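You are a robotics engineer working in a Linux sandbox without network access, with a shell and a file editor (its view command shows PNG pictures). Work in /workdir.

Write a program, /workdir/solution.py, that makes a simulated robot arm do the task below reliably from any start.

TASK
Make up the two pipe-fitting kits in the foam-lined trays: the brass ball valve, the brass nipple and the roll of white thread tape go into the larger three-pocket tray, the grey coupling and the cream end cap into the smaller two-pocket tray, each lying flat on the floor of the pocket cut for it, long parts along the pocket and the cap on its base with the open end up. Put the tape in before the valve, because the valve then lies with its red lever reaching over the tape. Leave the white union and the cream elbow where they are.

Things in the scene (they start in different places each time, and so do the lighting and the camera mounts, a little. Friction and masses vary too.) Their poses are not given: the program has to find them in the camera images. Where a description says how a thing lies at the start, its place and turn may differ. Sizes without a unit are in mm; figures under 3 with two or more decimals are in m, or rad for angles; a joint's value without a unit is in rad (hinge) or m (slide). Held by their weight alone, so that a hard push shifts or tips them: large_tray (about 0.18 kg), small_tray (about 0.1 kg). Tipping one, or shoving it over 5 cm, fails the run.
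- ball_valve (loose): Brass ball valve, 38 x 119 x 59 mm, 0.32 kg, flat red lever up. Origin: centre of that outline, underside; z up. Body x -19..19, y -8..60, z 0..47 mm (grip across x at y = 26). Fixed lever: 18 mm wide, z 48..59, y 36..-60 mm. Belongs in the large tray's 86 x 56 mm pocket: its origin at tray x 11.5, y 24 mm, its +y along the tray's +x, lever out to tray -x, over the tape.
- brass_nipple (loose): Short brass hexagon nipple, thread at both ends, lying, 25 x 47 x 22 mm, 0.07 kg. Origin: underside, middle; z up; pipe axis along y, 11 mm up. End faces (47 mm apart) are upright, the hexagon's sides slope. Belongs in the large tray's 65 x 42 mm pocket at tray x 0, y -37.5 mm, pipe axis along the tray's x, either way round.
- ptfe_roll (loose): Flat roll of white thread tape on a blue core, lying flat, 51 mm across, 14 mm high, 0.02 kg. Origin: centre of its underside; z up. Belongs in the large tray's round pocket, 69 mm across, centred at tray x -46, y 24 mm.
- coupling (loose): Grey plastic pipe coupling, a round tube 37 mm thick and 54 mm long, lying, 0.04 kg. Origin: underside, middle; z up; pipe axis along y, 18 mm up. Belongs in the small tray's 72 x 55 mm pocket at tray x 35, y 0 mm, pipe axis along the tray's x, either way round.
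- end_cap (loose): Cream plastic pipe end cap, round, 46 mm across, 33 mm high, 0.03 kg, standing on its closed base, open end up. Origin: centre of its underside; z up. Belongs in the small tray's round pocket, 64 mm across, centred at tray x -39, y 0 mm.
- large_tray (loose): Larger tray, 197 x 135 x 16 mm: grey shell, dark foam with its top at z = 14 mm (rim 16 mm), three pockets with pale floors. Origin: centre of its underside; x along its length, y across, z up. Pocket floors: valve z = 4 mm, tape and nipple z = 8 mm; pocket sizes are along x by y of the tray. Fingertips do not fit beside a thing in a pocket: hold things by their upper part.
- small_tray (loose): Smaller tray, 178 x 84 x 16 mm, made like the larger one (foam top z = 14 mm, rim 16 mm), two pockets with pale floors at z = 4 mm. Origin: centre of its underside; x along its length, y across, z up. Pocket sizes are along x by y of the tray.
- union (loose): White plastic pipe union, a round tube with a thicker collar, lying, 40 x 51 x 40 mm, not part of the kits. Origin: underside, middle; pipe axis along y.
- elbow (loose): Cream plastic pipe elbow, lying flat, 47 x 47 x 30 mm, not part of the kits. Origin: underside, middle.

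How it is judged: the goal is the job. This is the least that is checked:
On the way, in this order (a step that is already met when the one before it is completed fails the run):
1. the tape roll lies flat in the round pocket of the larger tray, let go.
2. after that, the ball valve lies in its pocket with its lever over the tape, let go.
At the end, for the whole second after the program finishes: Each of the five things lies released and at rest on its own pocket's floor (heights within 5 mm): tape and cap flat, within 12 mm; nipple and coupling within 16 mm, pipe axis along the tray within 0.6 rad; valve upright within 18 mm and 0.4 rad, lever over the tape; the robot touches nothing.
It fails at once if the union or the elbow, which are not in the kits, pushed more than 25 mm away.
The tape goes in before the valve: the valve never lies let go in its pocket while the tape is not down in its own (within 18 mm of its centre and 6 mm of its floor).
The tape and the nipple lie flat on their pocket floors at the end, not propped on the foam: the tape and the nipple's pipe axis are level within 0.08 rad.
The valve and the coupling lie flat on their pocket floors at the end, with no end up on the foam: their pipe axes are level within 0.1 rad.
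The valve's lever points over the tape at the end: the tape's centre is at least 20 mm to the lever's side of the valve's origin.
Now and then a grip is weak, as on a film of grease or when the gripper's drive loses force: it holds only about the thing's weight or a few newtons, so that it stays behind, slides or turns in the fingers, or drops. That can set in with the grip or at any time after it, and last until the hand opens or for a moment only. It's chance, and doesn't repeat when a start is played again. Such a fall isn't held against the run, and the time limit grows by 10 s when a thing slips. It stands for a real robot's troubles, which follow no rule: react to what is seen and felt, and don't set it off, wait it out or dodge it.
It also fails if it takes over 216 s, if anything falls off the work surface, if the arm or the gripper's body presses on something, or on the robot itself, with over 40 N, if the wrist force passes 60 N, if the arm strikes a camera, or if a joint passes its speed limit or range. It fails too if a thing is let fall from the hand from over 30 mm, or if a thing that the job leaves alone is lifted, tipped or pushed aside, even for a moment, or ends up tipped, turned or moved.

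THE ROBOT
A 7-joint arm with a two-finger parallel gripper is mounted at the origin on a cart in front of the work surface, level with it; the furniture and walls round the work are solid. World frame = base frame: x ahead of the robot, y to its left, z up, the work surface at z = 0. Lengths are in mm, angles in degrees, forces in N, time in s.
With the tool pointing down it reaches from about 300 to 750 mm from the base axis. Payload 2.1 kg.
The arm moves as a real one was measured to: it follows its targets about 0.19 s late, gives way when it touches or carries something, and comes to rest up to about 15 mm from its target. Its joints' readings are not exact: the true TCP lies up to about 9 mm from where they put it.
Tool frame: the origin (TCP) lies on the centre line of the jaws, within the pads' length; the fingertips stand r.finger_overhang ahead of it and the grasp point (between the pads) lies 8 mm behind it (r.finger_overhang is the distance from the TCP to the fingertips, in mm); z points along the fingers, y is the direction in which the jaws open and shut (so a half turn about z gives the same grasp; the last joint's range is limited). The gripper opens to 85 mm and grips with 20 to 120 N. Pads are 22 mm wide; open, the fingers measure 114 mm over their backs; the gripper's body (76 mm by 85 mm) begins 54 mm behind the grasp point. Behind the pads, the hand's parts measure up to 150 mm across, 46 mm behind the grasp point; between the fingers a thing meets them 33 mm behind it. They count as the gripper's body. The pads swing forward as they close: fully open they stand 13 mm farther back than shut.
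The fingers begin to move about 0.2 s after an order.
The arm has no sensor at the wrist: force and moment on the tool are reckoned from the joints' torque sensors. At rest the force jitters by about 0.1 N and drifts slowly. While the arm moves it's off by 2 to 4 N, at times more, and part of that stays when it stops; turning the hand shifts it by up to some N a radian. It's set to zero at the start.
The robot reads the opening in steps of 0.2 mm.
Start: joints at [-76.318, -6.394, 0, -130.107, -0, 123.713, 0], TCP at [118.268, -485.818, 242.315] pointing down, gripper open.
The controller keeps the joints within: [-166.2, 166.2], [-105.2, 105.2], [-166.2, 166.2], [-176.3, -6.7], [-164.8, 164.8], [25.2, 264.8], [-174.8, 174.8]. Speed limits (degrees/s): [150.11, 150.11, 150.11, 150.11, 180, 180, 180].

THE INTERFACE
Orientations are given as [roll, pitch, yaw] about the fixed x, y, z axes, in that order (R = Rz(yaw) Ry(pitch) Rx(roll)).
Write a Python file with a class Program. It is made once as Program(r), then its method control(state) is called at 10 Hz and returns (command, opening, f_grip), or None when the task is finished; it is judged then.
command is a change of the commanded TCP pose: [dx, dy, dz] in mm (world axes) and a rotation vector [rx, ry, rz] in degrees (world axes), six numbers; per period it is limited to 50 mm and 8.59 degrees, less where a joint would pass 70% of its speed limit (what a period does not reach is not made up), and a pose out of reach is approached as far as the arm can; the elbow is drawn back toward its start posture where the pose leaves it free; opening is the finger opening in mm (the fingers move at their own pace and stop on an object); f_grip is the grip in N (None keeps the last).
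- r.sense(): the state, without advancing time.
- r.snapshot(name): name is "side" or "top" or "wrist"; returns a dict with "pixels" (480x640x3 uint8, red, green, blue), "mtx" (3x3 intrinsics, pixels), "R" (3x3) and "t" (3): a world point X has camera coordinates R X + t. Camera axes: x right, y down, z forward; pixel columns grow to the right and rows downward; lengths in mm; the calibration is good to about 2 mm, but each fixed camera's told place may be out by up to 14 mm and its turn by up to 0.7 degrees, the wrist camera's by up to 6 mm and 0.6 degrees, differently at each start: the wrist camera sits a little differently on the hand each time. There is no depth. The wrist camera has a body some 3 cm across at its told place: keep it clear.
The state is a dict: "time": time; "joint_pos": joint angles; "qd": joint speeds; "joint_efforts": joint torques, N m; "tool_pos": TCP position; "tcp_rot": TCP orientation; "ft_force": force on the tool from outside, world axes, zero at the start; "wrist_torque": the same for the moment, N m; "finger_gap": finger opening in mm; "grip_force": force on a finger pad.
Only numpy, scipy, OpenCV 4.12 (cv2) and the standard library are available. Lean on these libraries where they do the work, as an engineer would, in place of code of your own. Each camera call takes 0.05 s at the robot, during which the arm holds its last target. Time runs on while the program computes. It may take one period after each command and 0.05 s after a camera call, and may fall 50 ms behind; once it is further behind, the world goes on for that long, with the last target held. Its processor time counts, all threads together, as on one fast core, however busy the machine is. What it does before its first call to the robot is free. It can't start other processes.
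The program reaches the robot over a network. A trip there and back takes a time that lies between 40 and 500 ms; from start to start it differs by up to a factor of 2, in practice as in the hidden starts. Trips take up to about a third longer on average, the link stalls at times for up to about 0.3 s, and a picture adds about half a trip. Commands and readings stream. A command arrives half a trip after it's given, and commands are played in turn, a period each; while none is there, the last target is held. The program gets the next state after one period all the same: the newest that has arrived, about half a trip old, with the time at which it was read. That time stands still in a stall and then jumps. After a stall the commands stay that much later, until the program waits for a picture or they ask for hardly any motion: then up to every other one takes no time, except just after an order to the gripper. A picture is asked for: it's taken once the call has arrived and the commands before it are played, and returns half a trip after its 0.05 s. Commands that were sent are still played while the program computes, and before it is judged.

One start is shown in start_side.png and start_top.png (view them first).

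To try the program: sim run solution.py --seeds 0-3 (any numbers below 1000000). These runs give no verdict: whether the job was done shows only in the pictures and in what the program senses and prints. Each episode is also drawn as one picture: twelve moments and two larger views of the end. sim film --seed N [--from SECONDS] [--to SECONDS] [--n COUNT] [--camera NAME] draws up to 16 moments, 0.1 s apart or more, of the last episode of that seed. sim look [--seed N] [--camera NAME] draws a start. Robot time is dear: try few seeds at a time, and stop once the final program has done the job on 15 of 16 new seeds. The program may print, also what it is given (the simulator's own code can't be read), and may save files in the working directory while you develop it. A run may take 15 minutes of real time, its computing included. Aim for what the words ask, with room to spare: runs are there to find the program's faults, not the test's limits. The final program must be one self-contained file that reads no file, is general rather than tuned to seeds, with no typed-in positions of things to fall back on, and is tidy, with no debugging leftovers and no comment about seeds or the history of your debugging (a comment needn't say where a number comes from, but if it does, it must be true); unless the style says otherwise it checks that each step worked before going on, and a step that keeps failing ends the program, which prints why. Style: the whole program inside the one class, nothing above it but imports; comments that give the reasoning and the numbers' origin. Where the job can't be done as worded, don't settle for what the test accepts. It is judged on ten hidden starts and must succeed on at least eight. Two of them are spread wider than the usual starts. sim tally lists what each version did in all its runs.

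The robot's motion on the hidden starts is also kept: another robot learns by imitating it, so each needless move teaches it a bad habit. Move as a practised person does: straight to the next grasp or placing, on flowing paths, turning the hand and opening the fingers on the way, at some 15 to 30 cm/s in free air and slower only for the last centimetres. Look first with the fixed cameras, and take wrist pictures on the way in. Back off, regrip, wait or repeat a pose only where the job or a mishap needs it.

View /workdir/start_side.png

View /workdir/start_top.png

```bash
cd /workdir; ls -la; sim --help; sim run --help; sim look --help; sim film --help; nproc; python3 -c "import cv2,scipy,numpy;print(cv2.__version__,scipy.__version__,numpy.__version__)"
```

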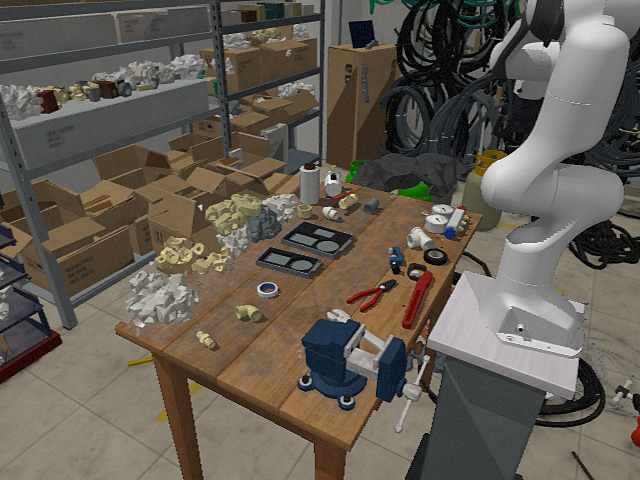

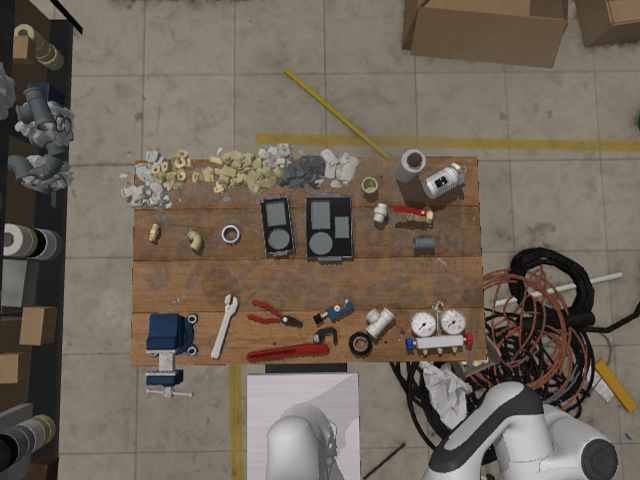

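```text
total 996
drwxr-xr-x  3 agent agent   4096 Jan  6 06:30 .
drwxr-xr-x 23 root  root    4096 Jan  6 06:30 ..
drwxr-xr-x  2 agent agent   4096 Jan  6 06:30 pics
-rw-r--r--  1 agent agent 597716 Jan  1  1970 start_side.png
-rw-r--r--  1 agent agent 406246 Jan  1  1970 start_top.png
usage: sim [-h] {run,look,film,tally} ...

positional arguments:
  {run,look,film,tally}

options:
  -h, --help            show this help message and exit
usage: sim run [-h] [--seeds SEEDS] [--film] program

positional arguments:
  program

options:
  -h, --help     show this help message and exit
  --seeds SEEDS
  --film
usage: sim look [-h] [--seed SEED] [--camera CAMERA]

options:
  -h, --help       show this help message and exit
  --seed SEED
  --camera CAMERA
usage: sim film [-h] [--seed SEED] [--from START] [--to STOP] [--n N]
                [--camera CAMERA]

options:
  -h, --help       show this help message and exit
  --seed SEED
  --from START
  --to STOP
  --n N
  --camera CAMERA
4
4.12.0 1.16.1 2.3.5
```

```bash
cd /workdir; for s in 0 1 2 3 4 5; do sim look --seed $s --camera top; done; sim look --seed 0 --camera wrist; sim look --seed 0; ls -la pics; sim tally
```

```text
picture: /workdir/pics/look_1.png
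picture: /workdir/pics/look_2.png
picture: /workdir/pics/look_3.png
picture: /workdir/pics/look_4.png
picture: /workdir/pics/look_5.png
picture: /workdir/pics/look_6.png
picture: /workdir/pics/look_7.png
picture: /workdir/pics/look_8.png
total 3608
drwxr-xr-x 2 agent agent   4096 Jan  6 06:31 .
drwxr-xr-x 3 agent agent   4096 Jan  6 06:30 ..
-rw-r--r-- 1 agent agent 417898 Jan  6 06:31 look_1.png
-rw-r--r-- 1 agent agent 418511 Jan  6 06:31 look_2.png
-rw-r--r-- 1 agent agent 425037 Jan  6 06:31 look_3.png
-rw-r--r-- 1 agent agent 419771 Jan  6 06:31 look_4.png
-rw-r--r-- 1 agent agent 424629 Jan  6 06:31 look_5.png
-rw-r--r-- 1 agent agent 422694 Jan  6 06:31 look_6.png
-rw-r--r-- 1 agent agent 536988 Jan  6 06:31 look_7.png
-rw-r--r-- 1 agent agent 599086 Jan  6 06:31 look_8.png
no runs yet
```

```bash
cd /workdir; python3 -c "
import cv2,numpy as np
ims=[cv2.resize(cv2.imread(f'pics/look_{i}.png')[130:380,110:510],None,fx=2.2,fy=2.2,interpolation=cv2.INTER_CUBIC) for i in range(1,7)]
cv2.imwrite('m.png',np.vstack([np.hstack(ims[i:i+2]) for i in (0,2,4)]))"
```

View /workdir/m.png

View /workdir/pics/look_7.png

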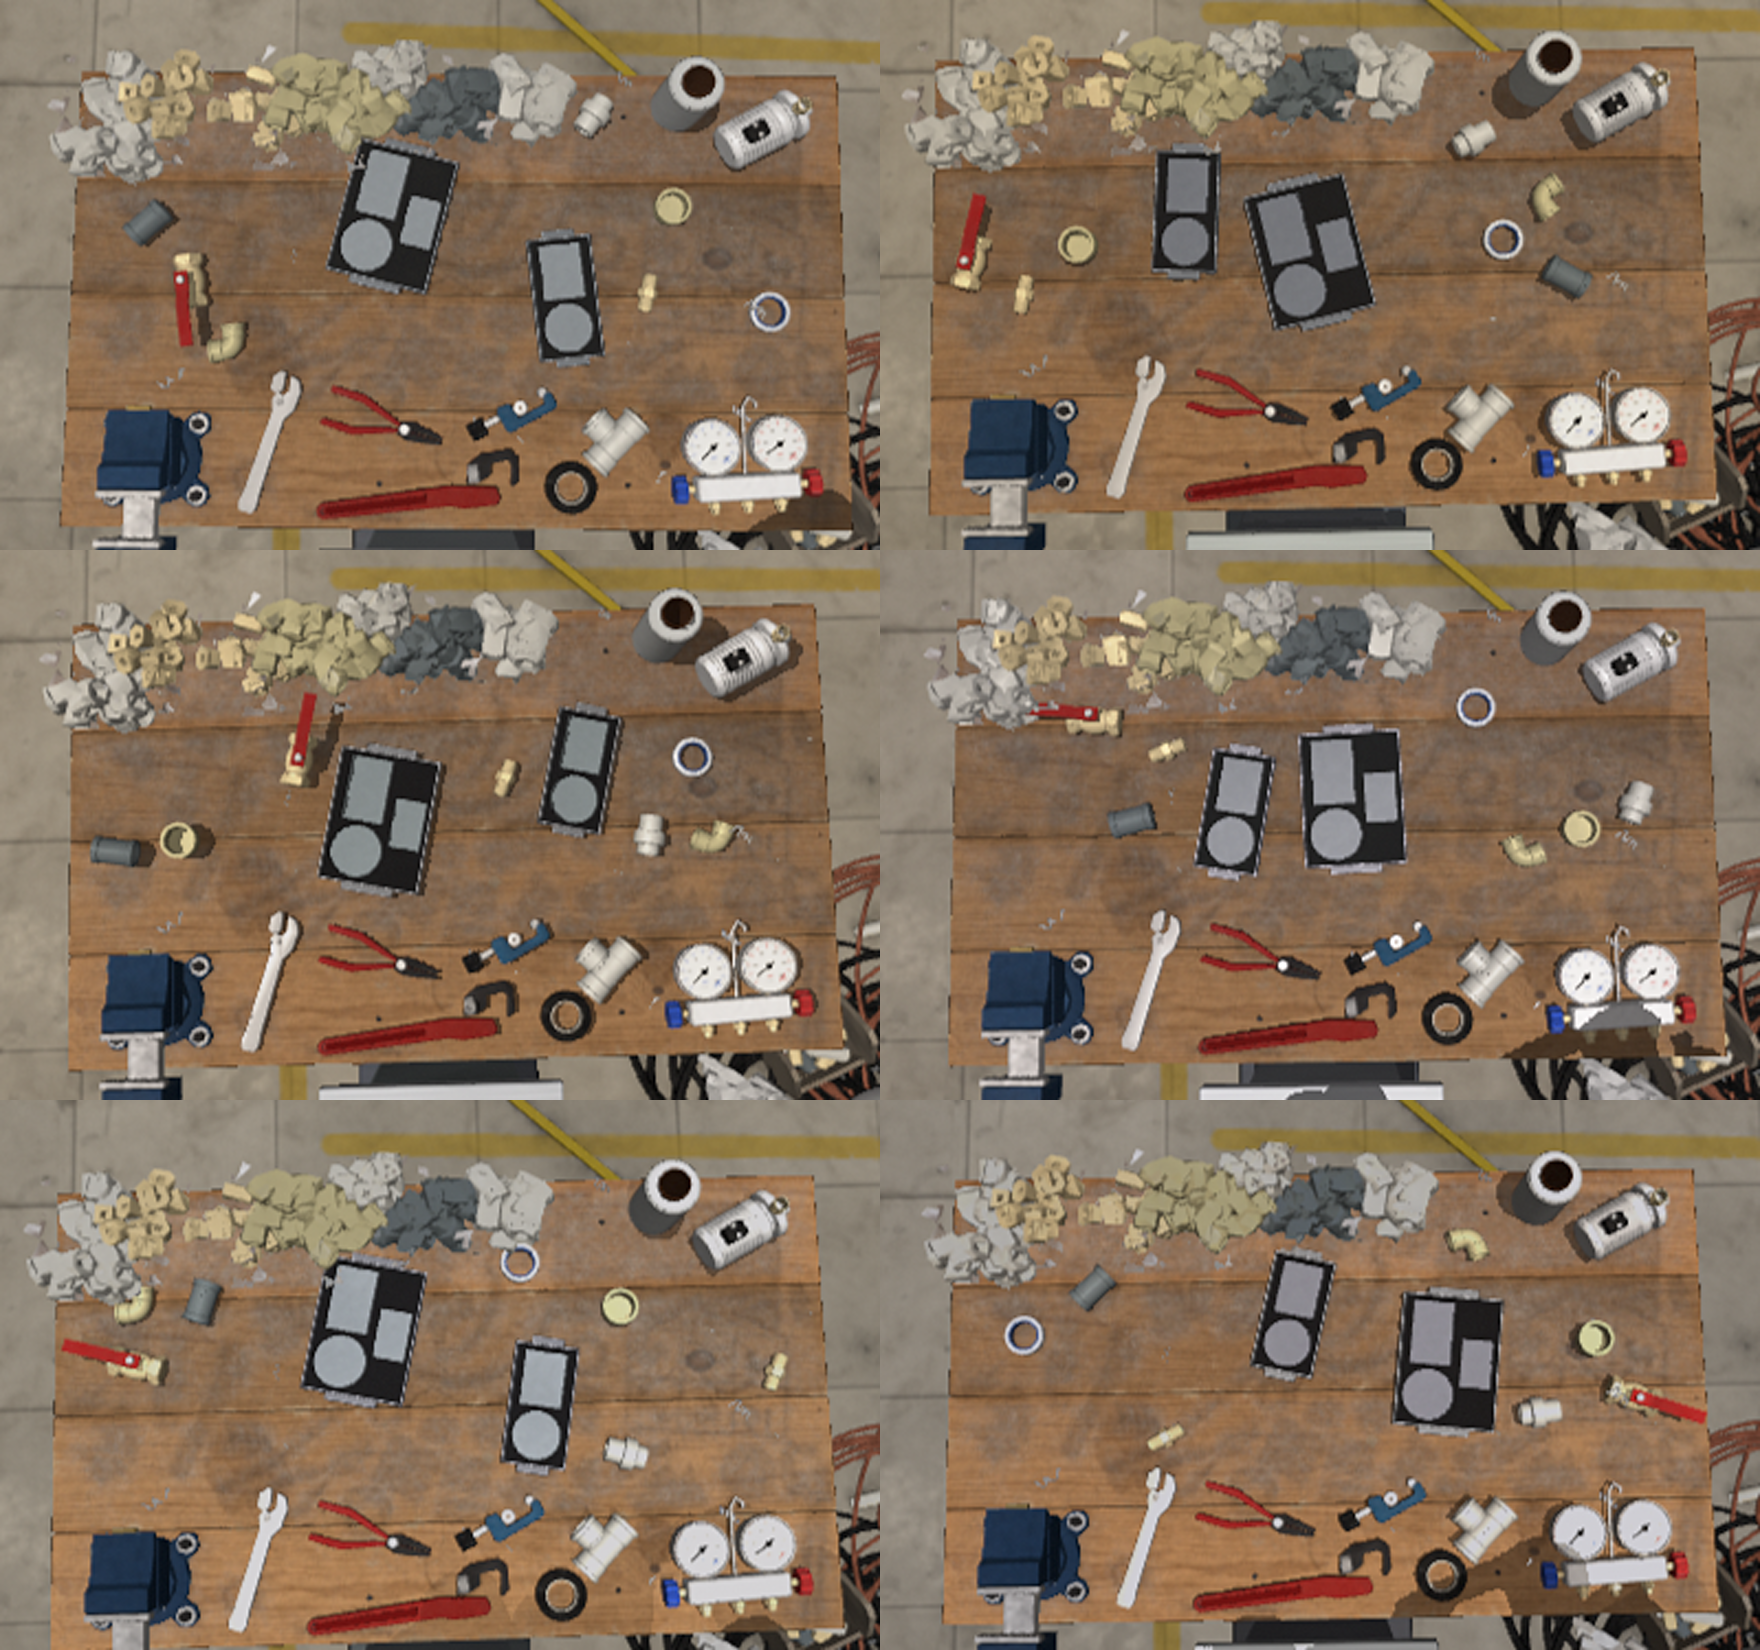

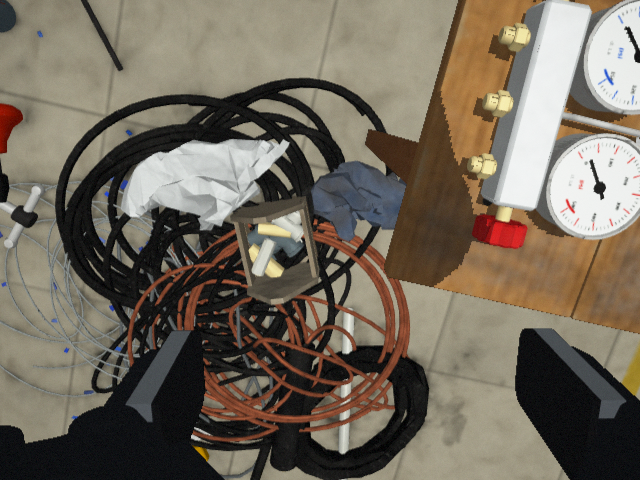

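```bash
cd /workdir; mkdir -p d; cat > probe.py <<'E'
import numpy as np, pickle, time, os
from scipy.spatial.transform import Rotation as Rot
class Program:
    def __init__(s,r):
        s.r=r; s.g=s.run(); s.log=[]; s.shots=[]
        print([a for a in dir(r) if not a.startswith('_')], r.finger_overhang)
    def control(s,st):
        s.st=st
        try: c=next(s.g)
        except StopIteration:
            n=len(os.listdir('d'))
            pickle.dump((s.log,s.shots),open(f'd/probe{n}.pkl','wb')); return None
        s.log.append((st,s.p.copy(),s.R.as_rotvec(),c[1])); return c
    def snap(s,n):
        a=s.r.sense(); im=s.r.snapshot(n); b=s.r.sense()
        s.shots.append((n,im,a,b)); print(n,a['time'],b['time'])
    def go(s,p,yaw,T,op=85,hold=8):
        p0=s.p.copy(); R0=s.R; R1=Rot.from_euler('xyz',[180,0,yaw],degrees=True); rv=(R1*R0.inv()).as_rotvec()
        n=int(T*10)
        for i in range(1,n+1):
            u=i/n; u=u**3*(10-15*u+6*u*u)
            q=p0+(np.array(p)-p0)*u; Rn=Rot.from_rotvec(rv*u)*R0
            c=np.r_[q-s.p,(Rn*s.R.inv()).as_rotvec(degrees=True)]; s.p=q; s.R=Rn
            yield c,op,40
        for i in range(hold): yield np.zeros(6),op,40
    def run(s):
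        st=s.st; print(st)
        s.p=np.array(st['tool_pos'],float); s.R=Rot.from_euler('xyz',st['tcp_rot'],degrees=True)
        y0=st['tcp_rot'][2]
        for n in('top','side','wrist'): s.snap(n)
        print(s.shots[0][1]['mtx'],s.shots[0][1]['R'],s.shots[0][1]['t'])
        for p,dy,T,op in [((480,-330,200),76,3,85),((520,-200,130),76,1.5,85),((520,0,200),76,1.5,60),((520,0,200),166,2,40),((520,0,200),-14,3.5,0),((520,330,200),76,2.5,85),((520,330,120),76,1,85)]:
            yield from s.go(p,y0+dy,T,op)
            s.snap('wrist'); print(s.p,s.st['tool_pos'],s.st['tcp_rot'],s.st['joint_pos'],s.st['ft_force'])
        s.snap('top');s.snap('side')
E
sim run probe.py --seeds 0-1
```

```text
seed 0: ran (30.39 s)
  peaks (forces smoothed over 0.04 s; joint_speed as a share of its limit): {'wrist_N': 0.95, 'joint_speed': 0.48}
  printed:
    ['PlanningError', 'finger_overhang', 'sense', 'snapshot'] 11.0
    {'time': 0.0, 'joint_pos': array([-7.63182278e+01, -6.28780364e+00,  4.87508894e-04, -1.30133970e+02,
            1.34736511e-06,  1.23721966e+02,  4.70804352e-04]), 'qd': array([-0.20404866, -0.07942473, -0.168445  , -0.01319126,  0.0918142 ,
            0.31318882,  0.04000317]), 'joint_efforts': array([ -0.04728028, -26.94805374,  -0.10959631,  23.14096345,
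             0.661976  ,   2.46155057,   0.0793484 ]), 'tool_pos': array([ 118.19422554, -485.50590769,  241.18919526]), 'tcp_rot': array([ 1.79999947e+02,  1.24199686e-01, -7.63182149e+01]), 'ft_force': array([0., 0., 0.]), 'wrist_torque': array([-0.00224233, -0.00145042, -0.00337282]), 'grip_force': 0.0, 'finger_gap': 85.491}
    top 0.0 0.4667
    side 0.4667 1.1667
    wrist 1.1667 1.8167
    [[463.88637944   0.         315.66679864]
     [  0.         463.88637944 238.90839643]
     [  0.           0.           1.        ]] [[-0.00302782 -0.99999471  0.00118775]
     [-0.99419348  0.00288249 -0.1075687 ]
     [ 0.1075647  -0.00150655 -0.99419694]] [ -11.18422977  557.00568924 1293.97550673]
    wrist 5.6417 6.3583
    [ 480. -330.  200.] [ 477.66693956 -326.02203228  198.27907648] [-179.58996858   -0.45076753   -1.23015738] [ -46.2915458     9.5516181    12.17106475 -117.45321256   -1.7707805
      126.93501905  -31.99604788] [-5.82374202 -2.06498367 -0.78976856]
    wrist 8.65 9.325
    [ 520. -200.  130.] [ 518.45737828 -198.36511587  130.47318397] [-1.79055896e+02  4.52172793e-01  3.73772128e-03] [ -30.14931823   12.39167123    9.10576934 -124.53520204   -1.77084105
      135.99796805  -19.95710289] [-5.86182375 -2.71593602  0.16615793]
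    wrist 11.65 12.3167
    [520.   0. 200.] [527.6137346   -3.08147022 194.83177345] [179.56086965  -0.6448371    0.47729807] [-1.15016869e+01  1.30036162e+00  1.13555227e+01 -1.28764224e+02
     -9.07377395e-01  1.30685214e+02 -3.76414306e-02] [-5.64889333 -2.10912151 -0.45847264]
    wrist 15.125 15.825
    [520.   0. 200.] [526.65966827  -2.23249291 194.31824588] [179.55632281   0.47739158  89.0751379 ] [  -4.73522679    1.30066012    4.68329322 -128.76699847   -0.7762149
      130.49710694  -88.62867408] [-3.13724824 -8.39640748 -0.29097176]
    wrist 20.1333 20.85
    [520.   0. 200.] [526.23477725  -2.312562   194.14832371] [-179.69471431   -0.37746442  -83.90788024] [  -1.9154365     1.30008751    1.79487977 -128.76711641   -0.50289725
      130.40982878   84.11059136] [0.35554905 0.81112312 0.34403494]
    wrist 24.1417 24.8333
    [520. 330. 200.] [518.36395539 329.27170465 197.31553772] [-179.24964775   -0.65524598    4.47462154] [  21.27125377   14.96187169   11.76829082 -110.29881943   -3.28954941
      125.84790459   30.05385793] [-5.01285978 -2.7307549  -1.3363063 ]
    wrist 26.6167 27.3333
    [520. 330. 120.] [518.46912328 327.20585279 117.28688751] [179.43152649   0.67681558   4.74087441] [  26.7740909    22.19496282    5.87057436 -111.79767899   -3.28973781
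      132.97684369   29.74690893] [-6.65394345 -3.52513901 -0.07393767]
    top 27.3333 28.0333
    side 28.0333 28.8833
seed 1: ran (29.42 s)
  peaks (forces smoothed over 0.04 s; joint_speed as a share of its limit): {'wrist_N': 0.97, 'joint_speed': 0.48}
  printed:
    ['PlanningError', 'finger_overhang', 'sense', 'snapshot'] 11.0
    {'time': 0.0, 'joint_pos': array([-7.63179236e+01, -6.28752480e+00,  6.31988436e-05, -1.30134272e+02,
            8.72955457e-05,  1.23722771e+02, -1.30577051e-04]), 'qd': array([-0.17450109, -0.00438448,  0.21706045,  0.16161073,  0.11717804,
            0.15981386,  0.09789225]), 'joint_efforts': array([ -0.04015005, -26.89499807,  -0.08409051,  23.20412031,
             0.70923732,   2.48192767,   0.07851769]), 'tool_pos': array([ 118.19382878, -485.50718427,  241.18560064]), 'tcp_rot': array([-1.79999934e+02,  1.23976603e-01, -7.63177787e+01]), 'ft_force': array([0., 0., 0.]), 'wrist_torque': array([ 0.00332833, -0.00761508,  0.002253  ]), 'grip_force': 0.0, 'finger_gap': 85.491}
    top 0.0 0.4
    side 0.4 1.0333
    wrist 1.0333 1.6417
    [[463.88637944   0.         315.66679864]
     [  0.         463.88637944 238.90839643]
     [  0.           0.           1.        ]] [[-1.89644127e-02 -9.99820116e-01 -2.95061638e-04]
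     [-9.96304021e-01  1.89224468e-02 -8.37868678e-02]
     [ 8.37773792e-02 -1.29499765e-03 -9.96483655e-01]] [ -10.44376585  515.19140825 1296.95780369]
    wrist 5.45 6.0667
    [ 480. -330.  200.] [ 477.62906483 -326.16905754  198.26395984] [-179.61740803   -0.44012734   -1.21664109] [ -46.12399773    9.55115706   11.99368526 -117.44939825   -1.77076951
      126.94268028  -32.01693999] [0.84655279 4.46570743 1.21228937]
    wrist 8.3833 9.0167
    [ 520. -200.  130.] [ 518.36977247 -198.61522632  130.44365817] [-1.79080923e+02  4.61255732e-01 -1.43157501e-02] [ -30.04555705   12.39125688    8.98147551 -124.53497627   -1.77125266
      136.00203444  -19.95664488] [1.10587016 3.79298699 0.96715318]
    wrist 11.3167 11.925
    [520.   0. 200.] [527.60183652  -3.19827057 194.81974134] [179.55877736  -0.64283046   0.4651234 ] [-1.14243653e+01  1.30041026e+00  1.12660569e+01 -1.28765139e+02
     -9.07544974e-01  1.30684589e+02 -3.74571813e-02] [ 1.74929553  3.59891797 -0.39403134]
    wrist 14.7417 15.4083
    [520.   0. 200.] [526.66117855  -2.23017249 194.32056423] [179.55643488   0.47927227  89.08822599] [  -4.70080449    1.30066579    4.64969513 -128.76652739   -0.77755866
      130.49665788  -88.64006891] [-2.75039446  6.03620981 -0.23050842]
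    wrist 19.7 20.3417
    [520.   0. 200.] [526.2310866   -2.31868294 194.14797189] [-179.69580438   -0.3785866   -83.92285337] [  -1.89753137    1.30016808    1.77675059 -128.76678886   -0.50408716
      130.40853878   84.12611077] [ 0.66462391 -0.47947068 -0.15032244]
    wrist 23.6417 24.2667
    [520. 330. 200.] [518.52863722 329.10534571 197.29967523] [-179.28978368   -0.67683875    4.49603114] [  21.43063838   14.96227306   11.59199644 -110.28817559   -3.29009659
      125.84647784   30.02174147] [1.27205754 4.64927139 0.12301359]
    wrist 26.0667 26.6833
    [520. 330. 120.] [518.52373971 327.14174265 117.047293  ] [179.39373793   0.65283797   4.75881218] [  26.89914402   22.21233645    5.74375034 -111.80519421   -3.28970514
      133.01005692   29.73653412] [1.68560426 4.3131645  0.3598706 ]
    top 26.6833 27.3083
    side 27.3083 27.9083
seed 0 drawn, picture: /workdir/pics/film_2_0.png
seed 1 drawn, picture: /workdir/pics/film_2_1.png
2 run
```

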